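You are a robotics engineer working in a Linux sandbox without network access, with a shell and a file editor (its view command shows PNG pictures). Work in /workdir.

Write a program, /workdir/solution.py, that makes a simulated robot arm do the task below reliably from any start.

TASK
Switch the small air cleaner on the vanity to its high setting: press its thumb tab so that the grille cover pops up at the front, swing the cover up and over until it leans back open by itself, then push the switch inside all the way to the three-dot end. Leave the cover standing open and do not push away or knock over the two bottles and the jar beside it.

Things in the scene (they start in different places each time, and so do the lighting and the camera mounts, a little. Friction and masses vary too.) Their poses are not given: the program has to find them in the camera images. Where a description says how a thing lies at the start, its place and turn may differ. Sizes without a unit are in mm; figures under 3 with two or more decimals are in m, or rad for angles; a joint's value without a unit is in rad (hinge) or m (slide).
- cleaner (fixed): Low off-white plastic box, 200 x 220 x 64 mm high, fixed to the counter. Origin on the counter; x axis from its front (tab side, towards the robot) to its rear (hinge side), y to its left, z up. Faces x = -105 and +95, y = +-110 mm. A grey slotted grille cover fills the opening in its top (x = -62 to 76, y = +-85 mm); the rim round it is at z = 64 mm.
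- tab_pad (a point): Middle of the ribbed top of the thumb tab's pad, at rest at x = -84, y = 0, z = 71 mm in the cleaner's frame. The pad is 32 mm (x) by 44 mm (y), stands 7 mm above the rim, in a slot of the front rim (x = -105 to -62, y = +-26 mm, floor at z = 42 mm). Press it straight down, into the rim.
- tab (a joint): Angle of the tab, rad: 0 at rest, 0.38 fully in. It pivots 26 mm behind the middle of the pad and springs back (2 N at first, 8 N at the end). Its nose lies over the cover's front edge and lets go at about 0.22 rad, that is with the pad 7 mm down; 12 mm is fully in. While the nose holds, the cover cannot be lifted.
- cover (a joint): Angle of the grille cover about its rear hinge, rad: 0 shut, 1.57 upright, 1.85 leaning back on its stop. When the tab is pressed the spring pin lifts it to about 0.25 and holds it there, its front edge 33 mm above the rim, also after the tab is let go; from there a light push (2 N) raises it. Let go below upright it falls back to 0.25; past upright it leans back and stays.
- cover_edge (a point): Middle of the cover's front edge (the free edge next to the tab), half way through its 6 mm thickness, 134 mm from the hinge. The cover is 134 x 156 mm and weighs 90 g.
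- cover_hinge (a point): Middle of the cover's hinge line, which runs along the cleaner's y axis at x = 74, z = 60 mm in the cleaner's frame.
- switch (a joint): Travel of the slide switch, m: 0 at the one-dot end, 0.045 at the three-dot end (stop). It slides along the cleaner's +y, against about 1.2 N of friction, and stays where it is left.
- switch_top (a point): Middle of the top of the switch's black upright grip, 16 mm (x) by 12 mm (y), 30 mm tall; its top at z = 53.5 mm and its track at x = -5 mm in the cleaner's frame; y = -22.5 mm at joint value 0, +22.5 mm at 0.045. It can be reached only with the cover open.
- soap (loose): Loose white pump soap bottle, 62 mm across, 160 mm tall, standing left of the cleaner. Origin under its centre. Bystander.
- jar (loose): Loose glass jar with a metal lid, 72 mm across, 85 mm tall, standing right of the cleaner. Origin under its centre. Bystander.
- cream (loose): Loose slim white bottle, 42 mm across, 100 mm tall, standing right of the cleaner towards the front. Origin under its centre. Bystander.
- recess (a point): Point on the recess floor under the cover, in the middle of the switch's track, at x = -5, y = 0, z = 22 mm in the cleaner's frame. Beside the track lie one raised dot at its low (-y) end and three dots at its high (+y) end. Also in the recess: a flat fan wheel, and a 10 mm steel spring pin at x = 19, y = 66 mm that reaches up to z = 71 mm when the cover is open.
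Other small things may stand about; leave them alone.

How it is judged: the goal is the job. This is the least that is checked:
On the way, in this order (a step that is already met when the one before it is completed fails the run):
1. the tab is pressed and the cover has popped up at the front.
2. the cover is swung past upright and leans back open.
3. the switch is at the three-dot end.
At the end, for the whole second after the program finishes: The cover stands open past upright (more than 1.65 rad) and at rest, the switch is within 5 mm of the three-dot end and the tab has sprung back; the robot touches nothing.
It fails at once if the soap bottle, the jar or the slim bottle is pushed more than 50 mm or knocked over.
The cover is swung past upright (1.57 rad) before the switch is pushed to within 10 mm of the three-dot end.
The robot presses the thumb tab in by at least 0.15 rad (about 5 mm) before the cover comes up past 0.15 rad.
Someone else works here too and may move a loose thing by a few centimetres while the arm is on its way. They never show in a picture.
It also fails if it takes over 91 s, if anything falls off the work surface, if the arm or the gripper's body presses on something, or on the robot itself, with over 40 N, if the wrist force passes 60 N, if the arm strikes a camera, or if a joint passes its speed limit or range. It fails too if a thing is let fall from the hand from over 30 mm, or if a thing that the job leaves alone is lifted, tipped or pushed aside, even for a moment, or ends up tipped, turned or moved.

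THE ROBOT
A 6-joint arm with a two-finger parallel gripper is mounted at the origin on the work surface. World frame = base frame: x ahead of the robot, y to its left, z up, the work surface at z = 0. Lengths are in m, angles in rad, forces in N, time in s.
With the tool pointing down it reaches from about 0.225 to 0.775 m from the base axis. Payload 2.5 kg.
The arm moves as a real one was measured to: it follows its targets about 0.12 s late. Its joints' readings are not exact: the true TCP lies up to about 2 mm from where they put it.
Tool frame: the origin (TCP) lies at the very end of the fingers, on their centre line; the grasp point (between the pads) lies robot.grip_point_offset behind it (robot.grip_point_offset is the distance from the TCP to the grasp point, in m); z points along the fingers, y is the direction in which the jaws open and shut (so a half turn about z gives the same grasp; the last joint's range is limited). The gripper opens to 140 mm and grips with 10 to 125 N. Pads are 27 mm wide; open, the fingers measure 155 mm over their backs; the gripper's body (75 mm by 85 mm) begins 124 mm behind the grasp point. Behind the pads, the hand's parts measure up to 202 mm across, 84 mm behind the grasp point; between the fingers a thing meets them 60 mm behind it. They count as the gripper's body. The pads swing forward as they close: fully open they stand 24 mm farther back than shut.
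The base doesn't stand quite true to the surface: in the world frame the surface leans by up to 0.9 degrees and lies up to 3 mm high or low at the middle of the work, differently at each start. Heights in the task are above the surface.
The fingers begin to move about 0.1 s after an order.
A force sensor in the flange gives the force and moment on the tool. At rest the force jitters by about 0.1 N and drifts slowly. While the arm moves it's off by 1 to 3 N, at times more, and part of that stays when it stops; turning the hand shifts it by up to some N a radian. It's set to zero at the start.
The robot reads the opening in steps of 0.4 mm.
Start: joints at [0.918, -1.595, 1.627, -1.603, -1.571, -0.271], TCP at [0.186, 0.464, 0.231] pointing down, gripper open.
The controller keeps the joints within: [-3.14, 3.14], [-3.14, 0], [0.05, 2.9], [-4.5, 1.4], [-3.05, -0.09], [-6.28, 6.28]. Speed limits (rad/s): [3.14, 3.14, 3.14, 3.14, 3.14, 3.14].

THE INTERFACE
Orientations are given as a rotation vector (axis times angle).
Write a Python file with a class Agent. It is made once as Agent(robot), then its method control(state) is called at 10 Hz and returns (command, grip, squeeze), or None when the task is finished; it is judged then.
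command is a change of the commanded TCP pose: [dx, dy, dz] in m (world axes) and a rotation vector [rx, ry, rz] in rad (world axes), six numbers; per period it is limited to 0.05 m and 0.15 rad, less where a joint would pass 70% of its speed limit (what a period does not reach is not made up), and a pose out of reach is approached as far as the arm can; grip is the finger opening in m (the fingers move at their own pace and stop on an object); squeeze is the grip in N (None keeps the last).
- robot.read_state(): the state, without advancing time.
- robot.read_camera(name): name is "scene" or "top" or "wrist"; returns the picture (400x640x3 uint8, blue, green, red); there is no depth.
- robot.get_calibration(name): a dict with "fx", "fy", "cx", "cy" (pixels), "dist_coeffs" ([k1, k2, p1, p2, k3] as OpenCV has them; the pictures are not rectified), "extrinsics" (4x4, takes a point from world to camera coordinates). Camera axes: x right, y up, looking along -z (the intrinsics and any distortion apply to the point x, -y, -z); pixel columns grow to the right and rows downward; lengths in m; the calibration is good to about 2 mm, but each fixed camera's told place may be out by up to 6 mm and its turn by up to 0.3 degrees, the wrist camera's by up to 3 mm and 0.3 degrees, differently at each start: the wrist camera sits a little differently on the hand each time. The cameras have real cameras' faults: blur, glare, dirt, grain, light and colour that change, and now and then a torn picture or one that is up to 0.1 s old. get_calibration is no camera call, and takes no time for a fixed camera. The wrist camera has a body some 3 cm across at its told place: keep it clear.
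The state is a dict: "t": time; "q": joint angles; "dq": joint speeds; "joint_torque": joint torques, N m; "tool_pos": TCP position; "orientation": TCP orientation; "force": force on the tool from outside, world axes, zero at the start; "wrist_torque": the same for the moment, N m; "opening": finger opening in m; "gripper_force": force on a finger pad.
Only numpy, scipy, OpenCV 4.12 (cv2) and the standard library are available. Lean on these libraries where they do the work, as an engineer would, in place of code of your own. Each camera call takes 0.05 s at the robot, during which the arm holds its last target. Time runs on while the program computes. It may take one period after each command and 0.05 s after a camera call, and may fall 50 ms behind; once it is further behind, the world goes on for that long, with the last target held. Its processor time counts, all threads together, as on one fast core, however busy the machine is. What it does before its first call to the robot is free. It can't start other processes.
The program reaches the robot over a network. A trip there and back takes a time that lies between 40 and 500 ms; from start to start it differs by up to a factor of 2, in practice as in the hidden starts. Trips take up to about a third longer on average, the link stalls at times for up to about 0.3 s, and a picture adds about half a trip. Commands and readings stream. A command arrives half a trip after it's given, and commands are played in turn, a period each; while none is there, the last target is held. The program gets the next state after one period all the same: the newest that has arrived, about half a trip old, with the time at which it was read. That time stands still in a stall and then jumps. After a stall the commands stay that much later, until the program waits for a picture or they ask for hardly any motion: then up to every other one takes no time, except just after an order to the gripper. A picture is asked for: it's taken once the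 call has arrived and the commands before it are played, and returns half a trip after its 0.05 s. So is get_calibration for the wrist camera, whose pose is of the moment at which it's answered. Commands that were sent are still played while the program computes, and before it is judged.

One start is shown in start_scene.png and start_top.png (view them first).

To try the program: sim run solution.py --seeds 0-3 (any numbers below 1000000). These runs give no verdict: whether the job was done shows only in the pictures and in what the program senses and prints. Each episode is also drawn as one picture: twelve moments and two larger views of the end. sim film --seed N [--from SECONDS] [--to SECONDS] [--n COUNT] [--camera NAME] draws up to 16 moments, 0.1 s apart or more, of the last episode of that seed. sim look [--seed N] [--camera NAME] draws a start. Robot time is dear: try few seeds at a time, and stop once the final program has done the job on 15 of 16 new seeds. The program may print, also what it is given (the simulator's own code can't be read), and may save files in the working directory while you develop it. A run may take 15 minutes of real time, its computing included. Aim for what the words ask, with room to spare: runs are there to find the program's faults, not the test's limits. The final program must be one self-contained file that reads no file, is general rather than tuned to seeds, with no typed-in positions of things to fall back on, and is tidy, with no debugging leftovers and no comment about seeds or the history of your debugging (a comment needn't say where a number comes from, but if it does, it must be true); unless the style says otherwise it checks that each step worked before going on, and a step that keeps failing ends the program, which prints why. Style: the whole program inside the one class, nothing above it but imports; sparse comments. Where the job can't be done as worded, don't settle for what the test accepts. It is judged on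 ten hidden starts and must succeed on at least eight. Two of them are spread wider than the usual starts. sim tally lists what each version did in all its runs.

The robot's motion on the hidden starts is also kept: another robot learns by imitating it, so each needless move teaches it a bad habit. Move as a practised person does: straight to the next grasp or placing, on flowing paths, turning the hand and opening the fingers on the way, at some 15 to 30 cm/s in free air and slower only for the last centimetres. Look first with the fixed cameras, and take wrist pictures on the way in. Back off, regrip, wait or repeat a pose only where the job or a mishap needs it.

View /workdir/start_scene.png

View /workdir/start_top.png

```bash
cd /workdir; ls -la; sim --help; sim run --help; sim look --help; sim film --help; nproc; python3 -V
```

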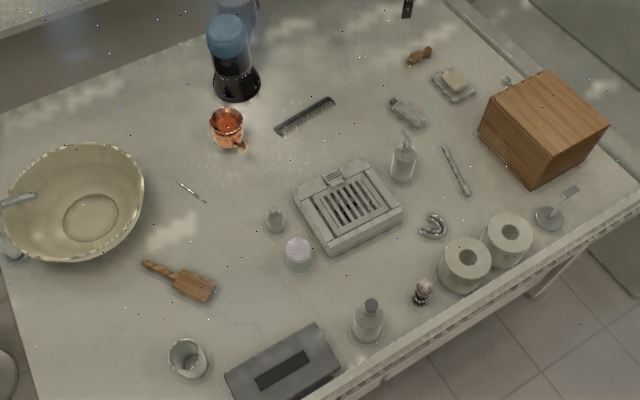

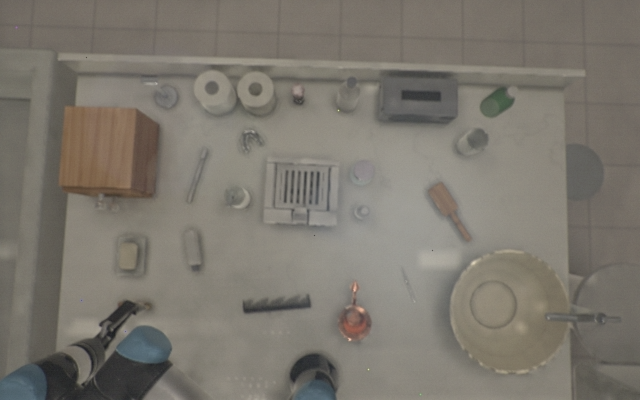

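```text
total 592
drwxr-xr-x  3 agent agent   4096 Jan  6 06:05 .
drwxr-xr-x 23 root  root    4096 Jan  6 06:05 ..
drwxr-xr-x  2 agent agent   4096 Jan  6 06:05 pics
-rw-r--r--  1 agent agent 302913 Jan  1  1970 start_scene.png
-rw-r--r--  1 agent agent 289267 Jan  1  1970 start_top.png
usage: sim [-h] {run,look,film,tally} ...

positional arguments:
  {run,look,film,tally}

options:
  -h, --help            show this help message and exit
usage: sim run [-h] [--seeds SEEDS] [--film] program

positional arguments:
  program

options:
  -h, --help     show this help message and exit
  --seeds SEEDS
  --film
usage: sim look [-h] [--seed SEED] [--camera CAMERA]

options:
  -h, --help       show this help message and exit
  --seed SEED
  --camera CAMERA
usage: sim film [-h] [--seed SEED] [--from START] [--to STOP] [--n N]
                [--camera CAMERA]

options:
  -h, --help       show this help message and exit
  --seed SEED
  --from START
  --to STOP
  --n N
  --camera CAMERA
4
Python 3.13.15
```

```bash
cd /workdir; for s in 0 1 2 3; do sim look --seed $s; done; sim look --seed 0 --camera wrist; ls -la pics; sim tally
```

```text
picture: /workdir/pics/look_1.png
picture: /workdir/pics/look_2.png
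picture: /workdir/pics/look_3.png
picture: /workdir/pics/look_4.png
picture: /workdir/pics/look_5.png
total 1512
drwxr-xr-x 2 agent agent   4096 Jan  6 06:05 .
drwxr-xr-x 3 agent agent   4096 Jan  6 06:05 ..
-rw-r--r-- 1 agent agent 457831 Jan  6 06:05 look_1.png
-rw-r--r-- 1 agent agent 265169 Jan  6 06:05 look_2.png
-rw-r--r-- 1 agent agent 255564 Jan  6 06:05 look_3.png
-rw-r--r-- 1 agent agent 256396 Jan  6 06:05 look_4.png
-rw-r--r-- 1 agent agent 296866 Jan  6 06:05 look_5.png
no runs yet
```

View /workdir/pics/look_1.png

View /workdir/pics/look_2.png

View /workdir/pics/look_3.png

View /workdir/pics/look_5.png

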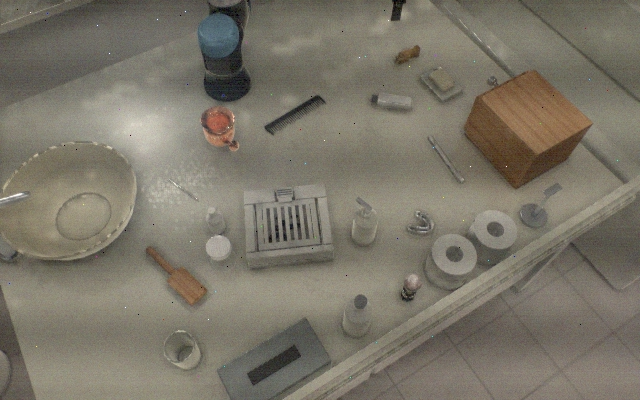

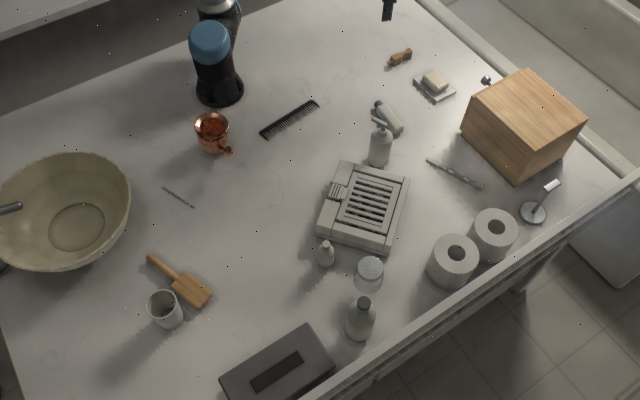

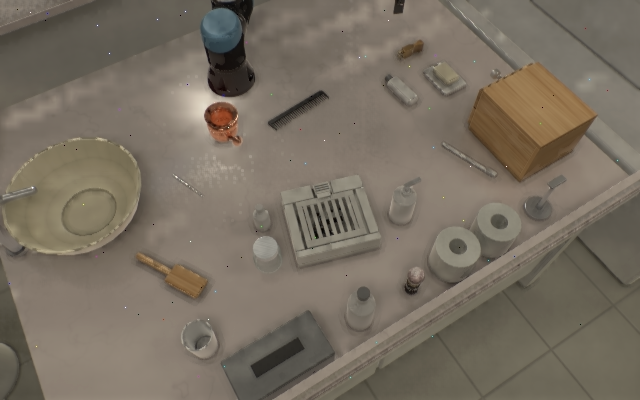

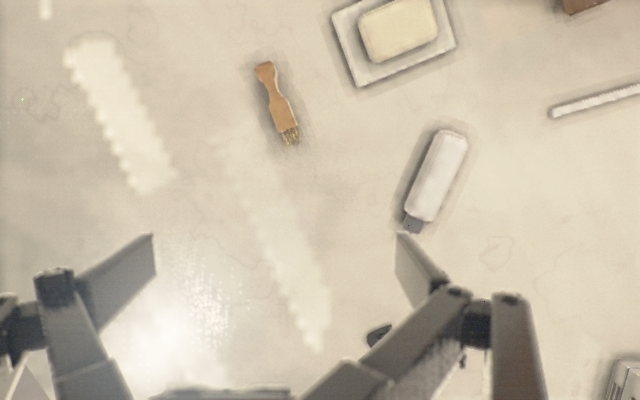

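```bash
cd /workdir; mkdir -p data; cat > probe0.py <<'E'
import numpy as np, cv2, pickle, os, time
class Agent:
    def __init__(s, robot):
        s.r=robot
    def control(s, st):
        r=s.r
        d={'st':st,'off':r.grip_point_offset}
        for n in ('top','scene','wrist'):
            d[n]=r.read_camera(n); d[n+'_cal']=r.get_calibration(n)
            print(n, r.read_state()['t'], d[n+'_cal'])
        print(st, d['off'], [a for a in dir(r) if not a.startswith('_')])
        k=len([f for f in os.listdir('data') if f.startswith('p0_')])
        pickle.dump(d,open('data/p0_%d_%d.pkl'%(k,os.getpid()),'wb'))
        return None
E
sim run probe0.py --seeds 0-3; ls data
```

```text
seed 0: ran (4.13 s)
  peaks (forces smoothed over 0.04 s; joint_speed as a share of its limit): {'wrist_N': 0.02, 'joint_speed': 0.0}
  printed:
    top 0.5167 {'fx': 393.61, 'fy': 393.09, 'cx': 317.26, 'cy': 201.02, 'dist_coeffs': array([-0.04968,  0.05976, -0.0006 ,  0.00123, -0.02101]), 'extrinsics': array([[-7.33785871e-03, -9.99952666e-01, -6.38913696e-03,
             9.29481954e-05],
           [ 9.93273207e-01, -8.02692478e-03,  1.15515817e-01,
            -5.66293273e-01],
           [-1.15561635e-01, -5.49851982e-03,  9.93285092e-01,
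            -1.16338197e+00],
           [ 0.00000000e+00,  0.00000000e+00,  0.00000000e+00,
             1.00000000e+00]])}
    scene 1.3417 {'fx': 513.8888888888889, 'fy': 513.8888888888889, 'cx': 319.5, 'cy': 199.5, 'dist_coeffs': array([0., 0., 0., 0., 0.]), 'extrinsics': array([[ 0.52130574,  0.85331775,  0.00944096, -0.29595587],
           [-0.73687575,  0.44453443,  0.50931647,  0.3623838 ],
           [ 0.43041195, -0.27246642,  0.86052751, -1.66128664],
           [ 0.        ,  0.        ,  0.        ,  1.        ]])}
    wrist 2.5917 {'fx': 362.85833333333335, 'fy': 361.925, 'cx': 312.625, 'cy': 201.79999999999998, 'dist_coeffs': array([-0.05274,  0.05876,  0.00074,  0.00044, -0.01921]), 'extrinsics': array([[ 9.28177386e-01, -3.72137947e-01, -2.95926441e-04,
            -2.32716784e-02],
           [ 3.62427587e-01,  9.04137944e-01, -2.26231790e-01,
            -4.57361308e-01],
           [ 8.44569922e-02,  2.09875979e-01,  9.74073452e-01,
            -5.72571406e-01],
           [ 0.00000000e+00,  0.00000000e+00,  0.00000000e+00,
             1.00000000e+00]])}
    {'t': 0.0, 'q': array([ 0.917688, -1.594512,  1.627224, -1.6035  , -1.5708  , -0.271344]), 'dq': array([ 1.46508982e-03, -7.84389986e-04, -2.68765338e-03, -1.41864749e-03,
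           -2.44868209e-03, -1.60940657e-05]), 'joint_torque': array([  0.02873063, -22.77865373, -23.67370311,  -2.68764367,
            -0.02883722,   0.02519616]), 'tool_pos': array([0.18629279, 0.46399829, 0.23119284]), 'orientation': array([ 2.60255213e+00,  1.75962732e+00, -1.05702115e-05]), 'force': array([0., 0., 0.]), 'wrist_torque': array([-2.76109733e-05, -3.88495216e-04,  2.35004796e-04]), 'gripper_force': 0.0, 'opening': 0.139875} 0.0188 ['IKError', 'get_calibration', 'grip_point_offset', 'read_camera', 'read_state']
seed 1: ran (2.9 s)
  peaks (forces smoothed over 0.04 s; joint_speed as a share of its limit): {'wrist_N': 0.03, 'joint_speed': 0.0}
  printed:
    top 0.325 {'fx': 393.61, 'fy': 393.09, 'cx': 317.26, 'cy': 201.02, 'dist_coeffs': array([-0.04968,  0.05976, -0.0006 ,  0.00123, -0.02101]), 'extrinsics': array([[-2.00780810e-02, -9.99795991e-01, -2.20145871e-03,
             2.22129226e-02],
           [ 9.93439733e-01, -2.01982781e-02,  1.12558988e-01,
            -5.62304011e-01],
           [-1.12580490e-01,  7.29519276e-05,  9.93642606e-01,
            -1.18520053e+00],
           [ 0.00000000e+00,  0.00000000e+00,  0.00000000e+00,
             1.00000000e+00]])}
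    scene 0.7083 {'fx': 513.8888888888889, 'fy': 513.8888888888889, 'cx': 319.5, 'cy': 199.5, 'dist_coeffs': array([0., 0., 0., 0., 0.]), 'extrinsics': array([[ 5.47147156e-01,  8.37035552e-01, -1.21436392e-03,
            -3.19139900e-01],
           [-7.07811039e-01,  4.63450087e-01,  5.33120577e-01,
             3.47475631e-01],
           [ 4.46803673e-01, -2.90835867e-01,  8.46038401e-01,
            -1.64105857e+00],
           [ 0.00000000e+00,  0.00000000e+00,  0.00000000e+00,
             1.00000000e+00]])}
    wrist 1.4667 {'fx': 362.85833333333335, 'fy': 361.925, 'cx': 312.625, 'cy': 201.79999999999998, 'dist_coeffs': array([-0.05274,  0.05876,  0.00074,  0.00044, -0.01921]), 'extrinsics': array([[ 9.28177372e-01, -3.72137982e-01, -2.95867166e-04,
            -2.32692971e-02],
           [ 3.62427622e-01,  9.04137896e-01, -2.26231926e-01,
            -4.57361488e-01],
           [ 8.44569971e-02,  2.09876124e-01,  9.74073420e-01,
            -5.72571508e-01],
           [ 0.00000000e+00,  0.00000000e+00,  0.00000000e+00,
             1.00000000e+00]])}
    {'t': 0.0, 'q': array([ 0.9177  , -1.594488,  1.6272  , -1.603512, -1.5708  , -0.271296]), 'dq': array([-0.00070242,  0.00037953, -0.00193343, -0.00047416,  0.00330849,
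            0.0026901 ]), 'joint_torque': array([ -0.2914185 , -22.22951034, -23.67900518,  -2.70636292,
             0.03286914,   0.05850295]), 'tool_pos': array([0.18629593, 0.4640119 , 0.23119428]), 'orientation': array([2.60258696e+00, 1.75958261e+00, 7.30363957e-06]), 'force': array([0., 0., 0.]), 'wrist_torque': array([0.00450288, 0.00300175, 0.00169673]), 'gripper_force': 0.0, 'opening': 0.139875} 0.0188 ['IKError', 'get_calibration', 'grip_point_offset', 'read_camera', 'read_state']
seed 2: ran (3.93 s)
  peaks (forces smoothed over 0.04 s; joint_speed as a share of its limit): {'wrist_N': 0.02, 'joint_speed': 0.0}
  printed:
    top 0.4667 {'fx': 393.61, 'fy': 393.09, 'cx': 317.26, 'cy': 201.02, 'dist_coeffs': array([-0.04968,  0.05976, -0.0006 ,  0.00123, -0.02101]), 'extrinsics': array([[ 0.0144772 , -0.99976862,  0.01590935, -0.0119275 ],
           [ 0.99228488,  0.01632453,  0.12289924, -0.56824483],
           [-0.12313051,  0.01400737,  0.99229163, -1.18303393],
           [ 0.        ,  0.        ,  0.        ,  1.        ]])}
    scene 1.2 {'fx': 513.8888888888889, 'fy': 513.8888888888889, 'cx': 319.5, 'cy': 199.5, 'dist_coeffs': array([0., 0., 0., 0., 0.]), 'extrinsics': array([[ 5.17487016e-01,  8.55691048e-01,  1.38755294e-04,
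            -2.90499209e-01],
           [-7.37681703e-01,  4.46037596e-01,  5.06829525e-01,
             3.85213082e-01],
           [ 4.33627597e-01, -2.62380056e-01,  8.62046294e-01,
            -1.65482539e+00],
           [ 0.00000000e+00,  0.00000000e+00,  0.00000000e+00,
             1.00000000e+00]])}
    wrist 2.425 {'fx': 362.85833333333335, 'fy': 361.925, 'cx': 312.625, 'cy': 201.79999999999998, 'dist_coeffs': array([-0.05274,  0.05876,  0.00074,  0.00044, -0.01921]), 'extrinsics': array([[ 9.28177412e-01, -3.72137884e-01, -2.95821600e-04,
            -2.32694364e-02],
           [ 3.62427546e-01,  9.04137956e-01, -2.26231805e-01,
            -4.57359825e-01],
           [ 8.44568888e-02,  2.09876037e-01,  9.74073448e-01,
            -5.72572410e-01],
           [ 0.00000000e+00,  0.00000000e+00,  0.00000000e+00,
             1.00000000e+00]])}
    {'t': 0.0, 'q': array([ 0.917724, -1.594488,  1.627212, -1.6035  , -1.570812, -0.271272]), 'dq': array([-0.00073071, -0.00106259,  0.00208782,  0.00047557,  0.00187019,
           -0.00219338]), 'joint_torque': array([ 1.08761554e-01, -2.30621032e+01, -2.36664707e+01, -2.68235782e+00,
           -2.11317269e-02, -4.52911256e-02]), 'tool_pos': array([0.18628296, 0.46400719, 0.23118718]), 'orientation': array([ 2.60257122e+00,  1.75957197e+00, -2.24558739e-05]), 'force': array([0., 0., 0.]), 'wrist_torque': array([-6.91243239e-05,  6.54170154e-04,  4.93305430e-04]), 'gripper_force': 0.0, 'opening': 0.139875} 0.0188 ['IKError', 'get_calibration', 'grip_point_offset', 'read_camera', 'read_state']
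seed 3: ran (4.17 s)
  peaks (forces smoothed over 0.04 s; joint_speed as a share of its limit): {'wrist_N': 0.03, 'joint_speed': 0.0}
  printed:
    top 0.5583 {'fx': 393.61, 'fy': 393.09, 'cx': 317.26, 'cy': 201.02, 'dist_coeffs': array([-0.04968,  0.05976, -0.0006 ,  0.00123, -0.02101]), 'extrinsics': array([[ 0.02348484, -0.99965452, -0.01180264,  0.00958159],
           [ 0.99415105,  0.02210744,  0.10571165, -0.54506566],
           [-0.1054142 , -0.01421622,  0.99432678, -1.19041499],
           [ 0.        ,  0.        ,  0.        ,  1.        ]])}
    scene 1.25 {'fx': 513.8888888888889, 'fy': 513.8888888888889, 'cx': 319.5, 'cy': 199.5, 'dist_coeffs': array([0., 0., 0., 0., 0.]), 'extrinsics': array([[ 0.52090835,  0.85357887,  0.00758987, -0.28933857],
           [-0.74249879,  0.44869776,  0.4973589 ,  0.39068512],
           [ 0.42112949, -0.26471387,  0.86751168, -1.65108272],
           [ 0.        ,  0.        ,  0.        ,  1.        ]])}
    wrist 2.6417 {'fx': 362.85833333333335, 'fy': 361.925, 'cx': 312.625, 'cy': 201.79999999999998, 'dist_coeffs': array([-0.05274,  0.05876,  0.00074,  0.00044, -0.01921]), 'extrinsics': array([[ 9.28177431e-01, -3.72137835e-01, -2.95847046e-04,
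            -2.32712549e-02],
           [ 3.62427485e-01,  9.04137957e-01, -2.26231902e-01,
            -4.57361508e-01],
           [ 8.44569367e-02,  2.09876122e-01,  9.74073426e-01,
            -5.72571313e-01],
           [ 0.00000000e+00,  0.00000000e+00,  0.00000000e+00,
             1.00000000e+00]])}
    {'t': 0.0, 'q': array([ 0.917712, -1.594488,  1.6272  , -1.6035  , -1.570764, -0.271296]), 'dq': array([-0.00129367,  0.00143181,  0.00017836,  0.0015461 , -0.00029473,
           -0.00146504]), 'joint_torque': array([ 4.05624811e-01, -2.32665320e+01, -2.36723375e+01, -2.60663095e+00,
            3.43846235e-02, -8.97143505e-03]), 'tool_pos': array([0.18627802, 0.46401838, 0.23119308]), 'orientation': array([-2.60255512e+00, -1.75958384e+00,  2.85300584e-05]), 'force': array([0., 0., 0.]), 'wrist_torque': array([-0.00354487,  0.00055522,  0.00270234]), 'gripper_force': 0.0, 'opening': 0.139875} 0.0188 ['IKError', 'get_calibration', 'grip_point_offset', 'read_camera', 'read_state']
4 run
p0_0_1191.pkl
p0_1_1197.pkl
p0_2_1193.pkl
p0_3_1196.pkl
```

```bash
cd /workdir; cat > v0.py <<'E'
import pickle,glob,numpy as np,cv2
from scipy.spatial.transform import Rotation as R
np.set_printoptions(precision=4,suppress=True)
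rows=[]
def proj(cal,P):
    E=cal['extrinsics']; c=(P@E[:3,:3].T+E[:3,3])*[1,-1,-1]
    K=np.array([[cal['fx'],0,cal['cx']],[0,cal['fy'],cal['cy']],[0,0,1]])
    return cv2.projectPoints(c,np.zeros(3),np.zeros(3),K,cal['dist_coeffs'])[0][:,0]
for f in sorted(glob.glob('data/p0_*')):
    d=pickle.load(open(f,'rb'))
    T=np.eye(4);T[:3,:3]=R.from_rotvec(d['st']['orientation']).as_matrix();T[:3,3]=d['st']['tool_pos']
    print(np.linalg.inv(T)@np.linalg.inv(d['wrist_cal']['extrinsics']))
    print([np.linalg.inv(d[n+'_cal']['extrinsics'])[:3,3] for n in('top','scene')])
    xs=np.arange(0.8,0.25,-0.001); ys=np.arange(0.3,-0.3,-0.001)
    X,Y=np.meshgrid(xs,ys,indexing='ij'); P=np.stack([X,Y,X*0+0.064],-1).reshape(-1,3)
    r=[]
    for n in('top','scene'):
        uv=proj(d[n+'_cal'],P).reshape(X.shape+(2,)).astype(np.float32)
        r.append(cv2.remap(d[n],uv[...,0],uv[...,1],cv2.INTER_CUBIC))
    rows.append(np.vstack(r))
print(T)
cv2.imwrite('pics/a.png',np.hstack(rows[:2]));cv2.imwrite('pics/b.png',np.hstack(rows[2:]))
E
python3 v0.py
```

View /workdir/pics/a.png

View /workdir/pics/b.png

```text
[[ 0.0005  0.9741  0.2262  0.075 ]
 [ 1.     -0.0005  0.0002  0.0231]
 [ 0.0003  0.2262 -0.9741 -0.2231]
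 [ 0.      0.      0.      1.    ]]
[array([0.4256, 0.0109, 1.241 ]), array([ 1.1538, -0.3712,  1.2028])]
[[ 0.0005  0.9741  0.2262  0.075 ]
 [ 1.     -0.0005  0.0001  0.0231]
 [ 0.0003  0.2262 -0.9741 -0.2231]
 [ 0.      0.      0.      1.    ]]
[array([0.4162, 0.0047, 1.2414]), array([ 1.1361, -0.3654,  1.2402])]
[[ 0.0005  0.9741  0.2262  0.075 ]
 [ 1.     -0.0005  0.0002  0.0231]
 [ 0.0003  0.2262 -0.9741 -0.2231]
 [ 0.      0.      0.      1.    ]]
[array([ 0.428 , -0.0108,  1.221 ]), array([ 1.1364, -0.3612,  1.2478])]
[[ 0.0005  0.9741  0.2262  0.075 ]
 [ 1.     -0.0005  0.0002  0.0231]
 [ 0.0003  0.2262 -0.9741 -0.2231]
 [ 0.      0.      0.      1.    ]]
[array([0.4184, 0.0139, 1.2439]), array([ 1.1521, -0.3574,  1.2313])]
[[ 0.3726  0.928   0.      0.1863]
 [ 0.928  -0.3726 -0.      0.464 ]
 [-0.      0.     -1.      0.2312]
 [ 0.      0.      0.      1.    ]]
```

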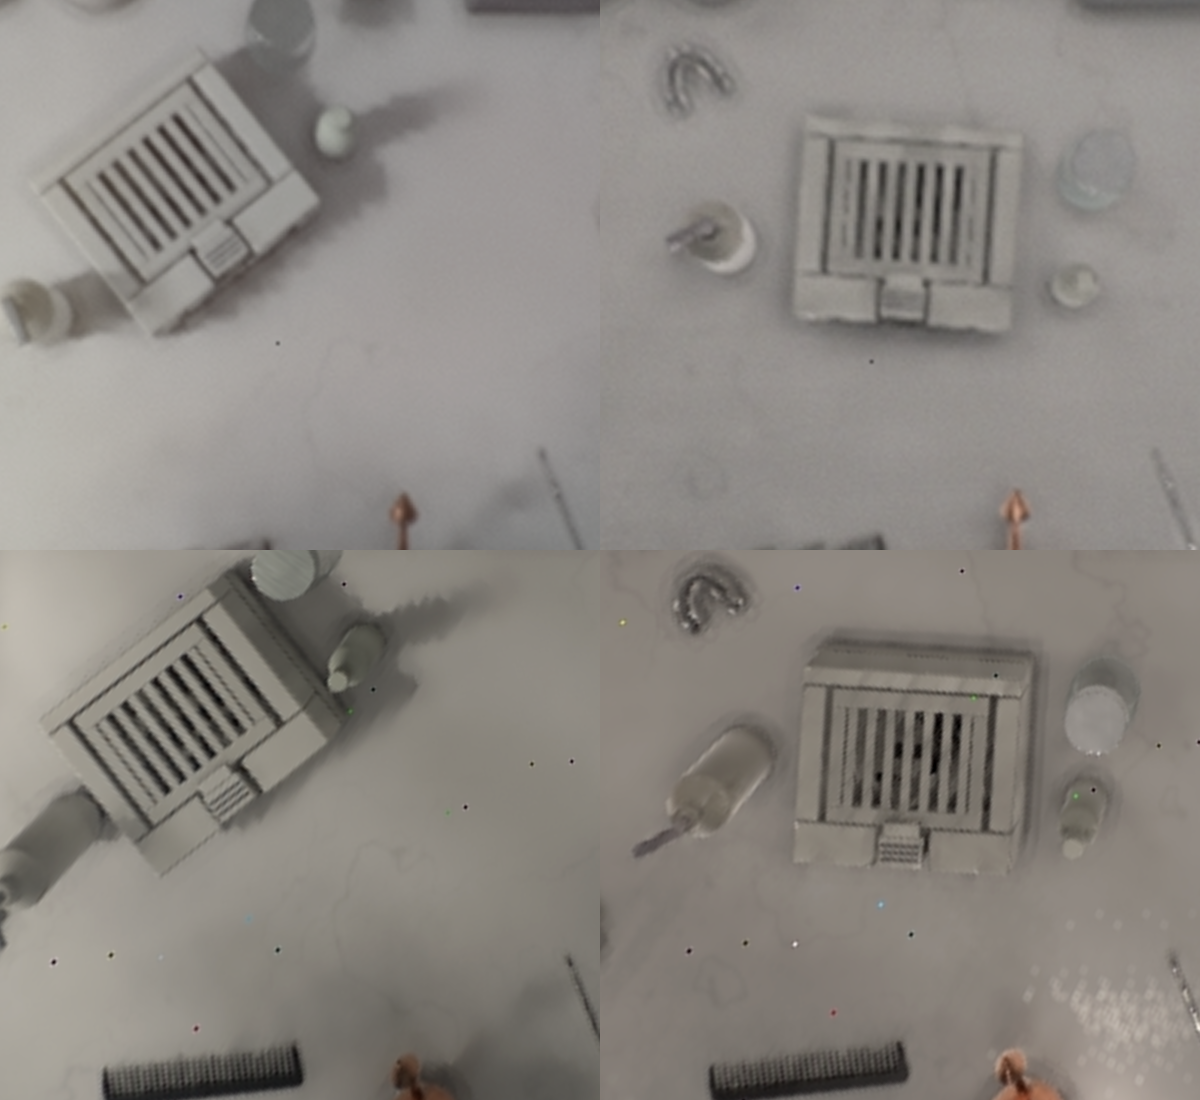

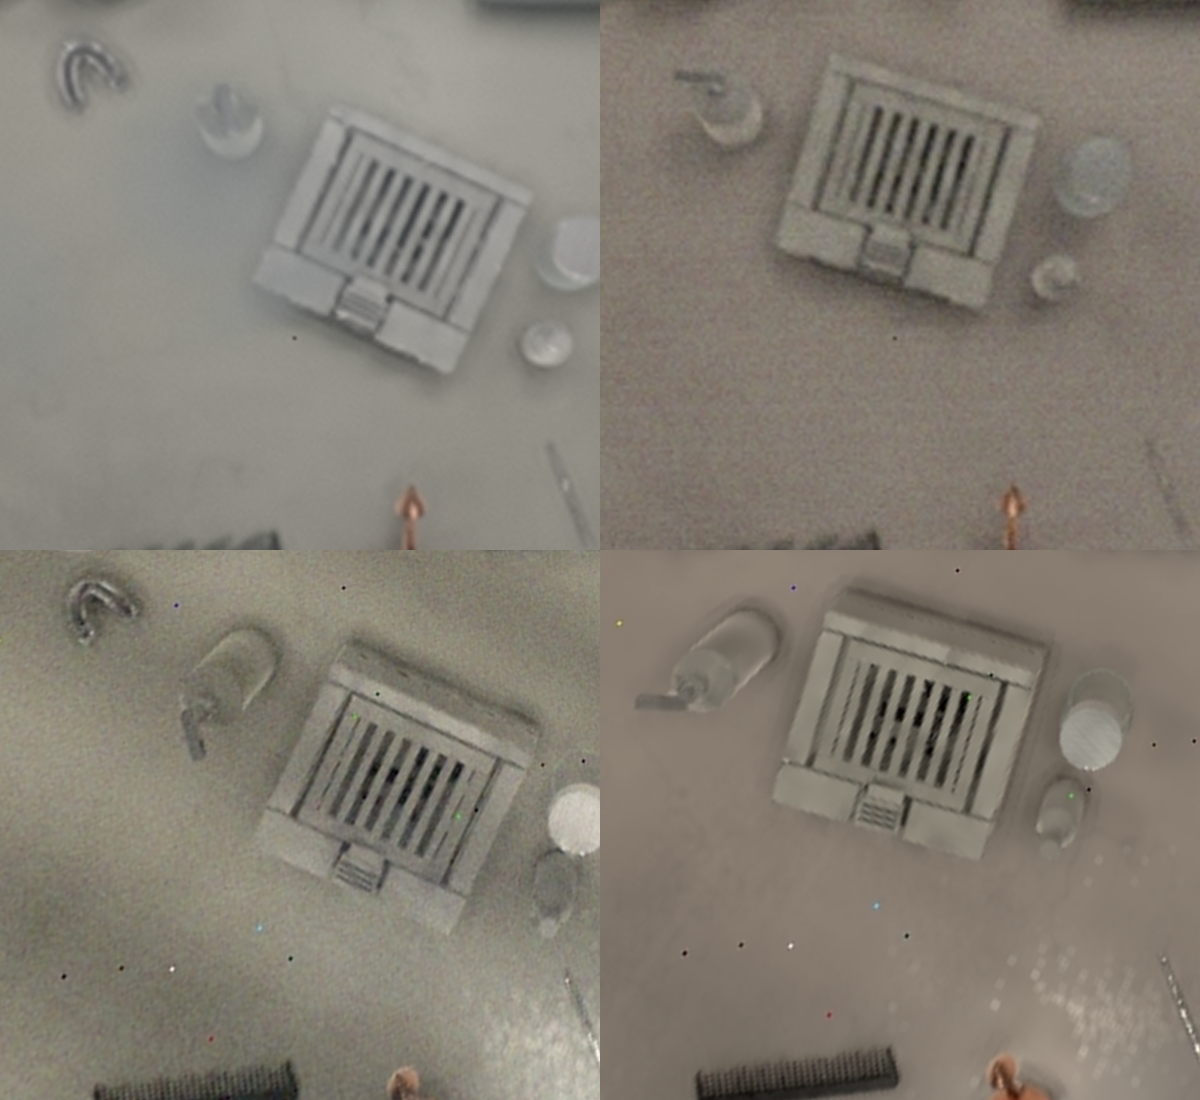

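```bash
cd /workdir; cat > kin.py <<'E'
import numpy as np
from scipy.spatial.transform import Rotation as R
from scipy.optimize import least_squares
np.set_printoptions(precision=3,suppress=True)
d=[.1625,0,0,.1333,.0997,.0996];a=[0,-.425,-.3922,0,0,0];al=[np.pi/2,0,0,np.pi/2,-np.pi/2,0]
def fk0(q):
    T=np.diag([-1.,-1,1,1]);L=[]
    for i in range(6):
        c,s=np.cos(q[i]),np.sin(q[i]);ca,sa=np.cos(al[i]),np.sin(al[i])
        T=T@np.array([[c,-s*ca,s*sa,a[i]*c],[s,c*ca,-c*sa,a[i]*s],[0,sa,ca,d[i]],[0,0,0,1]]);L.append(T[:3,3])
    return T,L
q0=np.array([0.917688,-1.594512,1.627224,-1.6035,-1.5708,-0.271344])
T0=np.eye(4);T0[:3,:3]=R.from_rotvec([2.60255,1.75963,0]).as_matrix();T0[:3,3]=[.18629,.464,.23119]
X=np.linalg.inv(fk0(q0)[0])@T0
def ik(p,Rm,q=q0):
    def f(q):
        T=fk0(q)[0]@X
        return np.r_[T[:3,3]-p,R.from_matrix(T[:3,:3]@Rm.T).as_rotvec()*.3]
    r=least_squares(f,q);return r.x,r.cost
if __name__=='__main__':
  print(X)
  for x in(.45,.55,.7):
    for yaw in(-.8,0,.8):
      for y in (-.12,.12):
        Rc=R.from_euler('z',yaw);Rm=(Rc*R.from_euler('y',-np.radians(40))*R.from_euler('x',np.pi)).as_matrix()
        q,c=ik(np.array([x,y,0])+Rc.apply([-.09,0,.07]),Rm,np.array([0,-1.6,2,-2,-1.57,0]));print(x,y,yaw,q,round(c,6),fk0(q)[1][3])
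E
python3 kin.py
cat > c0.py <<'E'
import pickle,glob,numpy as np,cv2,time
def proj(cal,P):
    E=cal['extrinsics']; c=(P@E[:3,:3].T+E[:3,3])*[1,-1,-1]
    K=np.array([[cal['fx'],0,cal['cx']],[0,cal['fy'],cal['cy']],[0,0,1]])
    return cv2.projectPoints(c,np.zeros(3),np.zeros(3),K,cal['dist_coeffs'])[0][:,0]
def templ():
    t=np.ones((260,260),np.float32)
    def rect(x0,x1,y0,y1,v): t[int(130+x0):int(130+x1),int(130+y0):int(130+y1)]=v
    for k in range(8):
        y=(k-3.5)*17.5; rect(-44,56,y-4,y+4,.7 if k in(0,7) else .2)
    for s in(-1,1):
        rect(-62,76,s*81.5-3,s*81.5+3,.5); rect(-105,-62,s*24-2,s*24+2,.4)
    rect(-63,-60,-110,110,.6);rect(74,77,-110,110,.7)
    return t
def band(g): return cv2.GaussianBlur(g,(0,0),.7)-cv2.GaussianBlur(g,(0,0),3)
def coarse(img,cal):
    st=.003;xs=np.arange(.2,.95,st);ys=np.arange(-.45,.45,st)
    X,Y=np.meshgrid(xs,ys,indexing='ij'); P=np.stack([X,Y,X*0+0.064],-1).reshape(-1,3)
    uv=proj(cal,P).reshape(X.shape+(2,)).astype(np.float32)
    g=band(np.log(cv2.remap(cv2.cvtColor(img,6),uv[...,0],uv[...,1],1)+10.).astype(np.float32))
    t=cv2.GaussianBlur(templ(),(0,0),1.5);res=[]
    for a in np.arange(-180,180,3):
        M=cv2.getRotationMatrix2D((129.5,129.5),float(a),1/3);M[:,2]+=36-129.5
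        r=cv2.matchTemplate(g,band(cv2.warpAffine(t,M,(73,73),borderValue=1)),cv2.TM_CCOEFF_NORMED)
        _,m,_,l=cv2.minMaxLoc(r);res.append((m,a,xs[l[1]+36],ys[l[0]+36]))
    res.sort(reverse=True)
    return res[0],[r for r in res if abs(r[1]-res[0][1])>20][0]
if __name__=='__main__':
  for f in sorted(glob.glob('data/p0_*')):
    d=pickle.load(open(f,'rb'))
    for n in('top','scene'):
        t=time.time();print(n,np.round(coarse(d[n],d[n+'_cal']),3).tolist(),time.time()-t)
E
python3 c0.py
```

```text
[[-0.     1.     0.    -0.001]
 [-1.    -0.    -0.    -0.   ]
 [-0.    -0.     1.     0.244]
 [ 0.     0.     0.     1.   ]]
0.45 -0.12 -0.8 [-0.136 -1.886  2.713 -2.982 -1.978  0.54 ] 0.0 [0.151 0.114 0.278]
0.45 0.12 -0.8 [ 0.646 -1.562  2.303 -2.417 -2.262  1.409] 0.0 [0.154 0.283 0.323]
0.45 -0.12 0 [-1.524 -2.583  2.733 -1.76  -0.874 -1.51 ] 0.0 [ 0.134 -0.021  0.329]
0.45 0.12 0 [-0.105 -2.29   2.865 -2.841 -1.503 -0.081] 0.0 [0.063 0.127 0.269]
0.45 -0.12 0.8 [-1.3   -1.633  2.213 -1.75  -0.982 -2.222] 0.0 [ 0.209 -0.255  0.372]
0.45 0.12 0.8 [-0.965 -2.155  2.598 -1.853 -0.888 -1.822] 0.0 [ 0.178 -0.023  0.349]
0.55 -0.12 -0.8 [-0.094 -1.582  2.486 -3.043 -2.001  0.579] 0.0 [0.249 0.11  0.279]
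0.55 0.12 -0.8 [ 0.517 -1.393  2.147 -2.533 -2.242  1.244] 0.0 [0.248 0.294 0.312]
0.55 -0.12 0 [-0.988 -1.907  2.676 -2.772 -1.004 -0.861] 0.0 [ 0.189 -0.045  0.291]
0.55 0.12 0 [-0.059 -1.772  2.684 -3.18  -1.533 -0.045] 0.0 [0.163 0.124 0.269]
0.55 -0.12 0.8 [-1.082 -1.467  2.086 -1.939 -0.912 -1.968] 0.0 [ 0.288 -0.258  0.358]
0.55 0.12 0.8 [-0.692 -1.747  2.454 -2.343 -0.875 -1.468] 0.0 [ 0.257 -0.04   0.326]
0.7 -0.12 -0.8 [-0.064 -1.272  2.099 -2.954 -2.017  0.607] 0.0 [0.398 0.108 0.28 ]
0.7 0.12 -0.8 [ 0.39  -1.143  1.821 -2.551 -2.21   1.089] 0.0 [0.395 0.306 0.303]
0.7 -0.12 0 [-0.634 -1.435  2.332 -3.062 -1.18  -0.513] 0.0 [ 0.323 -0.072  0.277]
0.7 0.12 0 [-0.036 -1.402  2.325 -3.191 -1.548 -0.028] 0.0 [0.313 0.122 0.269]
0.7 -0.12 0.8 [-0.844 -1.2    1.795 -2.104 -0.875 -1.666] 0.0 [ 0.418 -0.269  0.339]
0.7 0.12 0.8 [-0.484 -1.351  2.102 -2.555 -0.907 -1.203] 0.0 [ 0.398 -0.058  0.31 ]
top [[0.678, 39.0, 0.611, 0.129], [0.653, -141.0, 0.623, 0.138]] 0.4954712390899658
scene [[0.626, 39.0, 0.62, 0.12], [0.604, -141.0, 0.632, 0.129]] 0.3633720874786377
top [[0.641, 177.0, 0.596, -0.009], [0.589, -3.0, 0.584, -0.009]] 0.49008798599243164
scene [[0.64, -3.0, 0.584, -0.006], [0.608, 177.0, 0.596, -0.009]] 0.24807405471801758
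top [[0.624, -24.0, 0.569, -0.096], [0.624, 156.0, 0.581, -0.102]] 0.24679327011108398
scene [[0.601, -24.0, 0.554, -0.093], [0.59, 156.0, 0.566, -0.099]] 0.249589204788208
top [[0.62, -18.0, 0.626, -0.009], [0.588, 162.0, 0.635, -0.012]] 0.2680964469909668
scene [[0.607, -18.0, 0.617, -0.003], [0.605, 162.0, 0.632, -0.009]] 0.24852705001831055
```

```bash
cd /workdir; sed -i 's/np.arange(-180,180,3)/np.arange(-84,85,3)/' c0.py; (cat c0.py | sed '/^if __name__/,$d'; cat <<'E'
from scipy.spatial.transform import Rotation as R
class Agent:
    def __init__(s,r): s.r=r; s.g=s.run(); s.log=[]; s.pics=[]
    def control(s,st):
        s.st=st; s.log.append((st,getattr(s,'p',None)))
        c=next(s.g,None)
        if c is None: pickle.dump((s.log,s.pics,s.info),open('data/p1.pkl','wb'))
        return c
    def step(s,p,Rr):
        c=np.r_[p-s.p,(Rr*s.R.inv()).as_rotvec()]; s.p=p; s.R=Rr; return c,0.,40.
    def move(s,p,tilt,T):
        p=s.o+s.Rc.apply(p);Rr=s.Rc*R.from_euler('y',-np.radians(tilt))*R.from_euler('x',np.pi)
        p0,R0=s.p,s.R;n=int(T*10);v=(Rr*R0.inv()).as_rotvec()
        for i in range(1,n+1):
            u=i/n;u=u*u*(3-2*u); yield s.step(p0+(p-p0)*u,R.from_rotvec(v*u)*R0)
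    def pic(s):
        for i in range(4): yield s.step(s.p,s.R)
        s.pics.append((s.r.read_camera('wrist'),s.r.get_calibration('wrist'),s.r.read_state()))
    def run(s):
        s.p=s.st['tool_pos'];s.R=R.from_rotvec(s.st['orientation'])
        e=np.mean([coarse(s.r.read_camera(n),s.r.get_calibration(n))[0] for n in('top','scene')],0)
        s.info=e;print(e);s.o=np.array([e[2],e[3],0]);s.Rc=R.from_euler('z',e[1],degrees=True)
        yield from s.move([-.12,0,.22],0,2.5); yield from s.pic()
        yield from s.move([-.12,0,.11],0,1); yield from s.pic()
        yield from s.move([-.078,0,.11],33,1.5); yield from s.pic()
        yield from s.move([-.076,0,.088],33,1); yield from s.pic()
        f0=s.st['force']
        for i in range(60):
            if np.linalg.norm(s.st['force']-f0)>14: break
            yield s.step(s.p-[0,0,.0005],s.R)
        yield from s.pic()
        yield from s.move([-.08,0,.09],33,1); yield from s.pic()
        yield from s.move([-.09,-.045,.09],33,1); yield from s.pic()
        s.pics.append((s.r.read_camera('scene'),s.r.get_calibration('scene'),s.r.read_state()))
E
) > probe1.py; sim run probe1.py --seeds 1
python3 - <<'E'
import pickle,numpy as np,cv2
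from scipy.spatial.transform import Rotation as R
np.set_printoptions(precision=1,suppress=True,linewidth=150)
log,pics,e=pickle.load(open('data/p1.pkl','rb'));Rc=R.from_euler('z',e[1],degrees=True).inv();o=np.array([e[2],e[3],0])
for st,p in log[1:]:
    if st['tool_pos'][2]<.092:print(round(st['t'],2),Rc.apply(p-o)*1e3,Rc.apply(st['tool_pos']-o)*1e3,Rc.apply(st['force']),st['opening'])
im=[p[0] for p in pics];cv2.imwrite('pics/a.png',np.vstack([np.hstack(im[i:i+2]) for i in range(0,8,2)]))
E
```

View /workdir/pics/a.png

```text
seed 1: ran (22.15 s, 0.35 s of it while the program computed)
  peaks (forces smoothed over 0.04 s; joint_speed as a share of its limit): {'wrist_N': 53.04, 'joint_speed': 0.23}
  printed:
    [ 0.65149534 39.          0.6155      0.1245    ]
seed 1 drawn, picture: /workdir/pics/film_5_1.png
1 run
10.97 [-76.  -0.  88.] [-76.3  -0.   91.8] [-2.2  0.5 -0.8] 0.0
11.07 [-76.  -0.  88.] [-76.2  -0.   89.8] [-2.3  0.8 -1.3] 0.0
11.16 [-76.  -0.  88.] [-76.1   0.   88.6] [-2.3  0.4 -1.8] 0.0
12.12 [-76.   -0.   87.5] [-76.   0.  88.] [-2.6 -0.  -1.4] 0.0
12.23 [-76.  -0.  87.] [-76.  -0.  88.] [-2.8  0.3 -1.3] 0.0
12.32 [-76.   -0.   86.5] [-76.   0.  88.] [-2.5  0.2 -1.3] 0.0
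12.42 [-76.  -0.  86.] [-76.   0.  88.] [-2.8  0.1 -1. ] 0.0
12.48 [-76.   -0.   85.5] [-76.   -0.   87.8] [-2.8  0.4 -0.9] 0.0
12.6 [-76.  -0.  85.] [-76.   -0.   87.3] [-2.6  0.6 -0.6] 0.0
12.72 [-76.   -0.   84.5] [-76.   -0.   86.8] [-2.8  0.8 -0.6] 0.0
12.78 [-76.  -0.  84.] [-76.   -0.   86.4] [-2.8  1.1 -0.8] 0.0
12.88 [-76.   -0.   83.5] [-76.   -0.   85.9] [-2.5  0.6 -0.9] 0.0
13.03 [-76.  -0.  83.] [-76.   -0.   85.2] [-2.6  0.5 -0.7] 0.0
13.14 [-76.   -0.   82.5] [-76.    0.   84.6] [-2.6  0.6 -0.7] 0.0
13.23 [-76.  -0.  82.] [-76.    0.   84.1] [-2.7  0.6 -0.8] 0.0
13.33 [-76.   -0.   81.5] [-76.   -0.   83.6] [-2.3  0.7 -0.8] 0.0
13.42 [-76.  -0.  81.] [-76.    0.   83.2] [-2.6  0.5 -0.8] 0.0
13.52 [-76.   -0.   80.5] [-76.    0.   82.8] [-2.2  0.8 -0.5] 0.0
13.63 [-76.  -0.  80.] [-76.   -0.   82.2] [-2.6  0.4 -1.1] 0.0
13.72 [-76.   -0.   79.5] [-76.   -0.   81.8] [-2.3  0.8 -1.3] 0.0
13.82 [-76.  -0.  79.] [-76.   -0.   81.2] [-2.   0.6 -1.7] 0.0
13.93 [-76.   -0.   78.5] [-76.    0.   80.7] [-2.3  1.  -1.5] 0.0
14.01 [-76.  -0.  78.] [-76.    0.   80.3] [-2.2  0.6 -1.5] 0.0
14.12 [-76.   -0.   77.5] [-76.    0.   79.7] [-2.1  0.8 -1.2] 0.0
14.21 [-76.  -0.  77.] [-76.    0.   79.3] [-2.2  0.7 -1. ] 0.0
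14.34 [-76.   -0.   76.5] [-75.9  -0.   78.8] [-4.   1.6  2.1] -0.0
14.43 [-76.  -0.  76.] [-75.9  -0.1  78.5] [-6.4  2.3  4.9] -0.0
14.54 [-76.   -0.   75.5] [-75.9  -0.2  78.1] [-12.3   4.8  11.2] -0.0
14.62 [-76.   -0.   75.5] [-76.   -0.4  77.8] [-17.1   6.5  16. ] -0.0
14.73 [-76.   -0.   75.5] [-76.1  -0.5  77.5] [-23.9   9.1  23. ] -0.0
14.84 [-76.   -0.   75.5] [-76.1  -0.6  77.1] [-30.1  11.2  29.3] -0.0
14.93 [-76.   -0.   75.5] [-76.2  -0.7  76.8] [-36.1  13.8  34.5] -0.0
15.85 [-76.1  -0.   75.9] [-76.3  -0.7  76.7] [-37.5  14.1  35.9] -0.0
15.94 [-76.4  -0.   77. ] [-76.3  -0.7  76.6] [-37.6  14.   35.8] -0.0
16.05 [-76.9  -0.   78.6] [-76.3  -0.8  76.7] [-37.4  14.1  35.5] -0.0
16.12 [-77.4  -0.   80.6] [-76.3  -0.7  76.7] [-35.3  13.1  33. ] -0.0
16.2 [-78.    0.   82.7] [-76.4  -0.6  77. ] [-28.   10.8  25.5] -0.0
16.3 [-78.6   0.   84.9] [-76.5  -0.4  77.7] [-10.3   4.7   8.4] -0.0
16.43 [-79.1   0.   86.9] [-76.8  -0.   78.9] [-1.9  0.1 -0.8] -0.0
16.5 [-79.6  -0.   88.5] [-77.2  -0.   80. ] [-2.7  0.6 -1.8] -0.0
16.59 [-79.9   0.   89.6] [-77.7   0.   81.8] [-2.5  0.9 -1.5] -0.0
16.74 [-80.  -0.  90.] [-78.6  -0.   84.9] [-2.4  0.9 -1.3] -0.0
16.83 [-80.  -0.  90.] [-79.1  -0.   86.7] [-2.5  0.8 -2.1] -0.0
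16.92 [-80.  -0.  90.] [-79.5  -0.   88. ] [-2.4  0.4 -1.6] -0.0
17.05 [-80.  -0.  90.] [-79.8  -0.   89.4] [-2.6  0.5 -1.4] -0.0
17.14 [-80.  -0.  90.] [-79.9  -0.   89.8] [-2.6  0.7 -1.6] -0.0
18.07 [-80.3  -1.3  90. ] [-80.   0.  90.] [-2.4  1.  -1.4] -0.0
18.09 [-81.   -4.7  90. ] [-80.   0.  90.] [-2.5  0.6 -1.4] -0.0
18.27 [-82.2  -9.7  90. ] [-80.  -0.  90.] [-2.4  0.8 -1.6] -0.0
18.34 [-83.5 -15.8  90. ] [-80.   -0.2  90. ] [-2.3  1.  -1.3] -0.0
18.47 [-85.  -22.5  90. ] [-80.5  -2.1  90. ] [-2.8  0.9 -1.1] -0.0
18.53 [-86.5 -29.2  90. ] [-80.9  -3.8  90. ] [-2.6  1.3 -0.9] -0.0
18.66 [-87.8 -35.3  90. ] [-82.   -8.9  89.9] [-2.3  0.5 -1.4] -0.0
18.75 [-89.  -40.3  90. ] [-83.1 -14.1  90. ] [-2.5  0.6 -1. ] -0.0
18.82 [-89.7 -43.7  90. ] [-84.2 -18.9  90. ] [-2.3  0.6 -1. ] -0.0
18.96 [-90. -45.  90.] [-86.  -27.2  90. ] [-2.4  0.2 -1.5] -0.0
19.07 [-90. -45.  90.] [-87.4 -33.4  90. ] [-3.1  0.6 -1.7] -0.0
19.12 [-90. -45.  90.] [-88.  -36.1  90. ] [-2.9  0.8 -1.8] -0.0
19.26 [-90. -45.  90.] [-89.4 -42.1  90. ] [-2.5 -0.2 -1.6] 0.0
19.37 [-90. -45.  90.] [-89.9 -44.3  90. ] [-2.1  0.1 -1.7] -0.0
```

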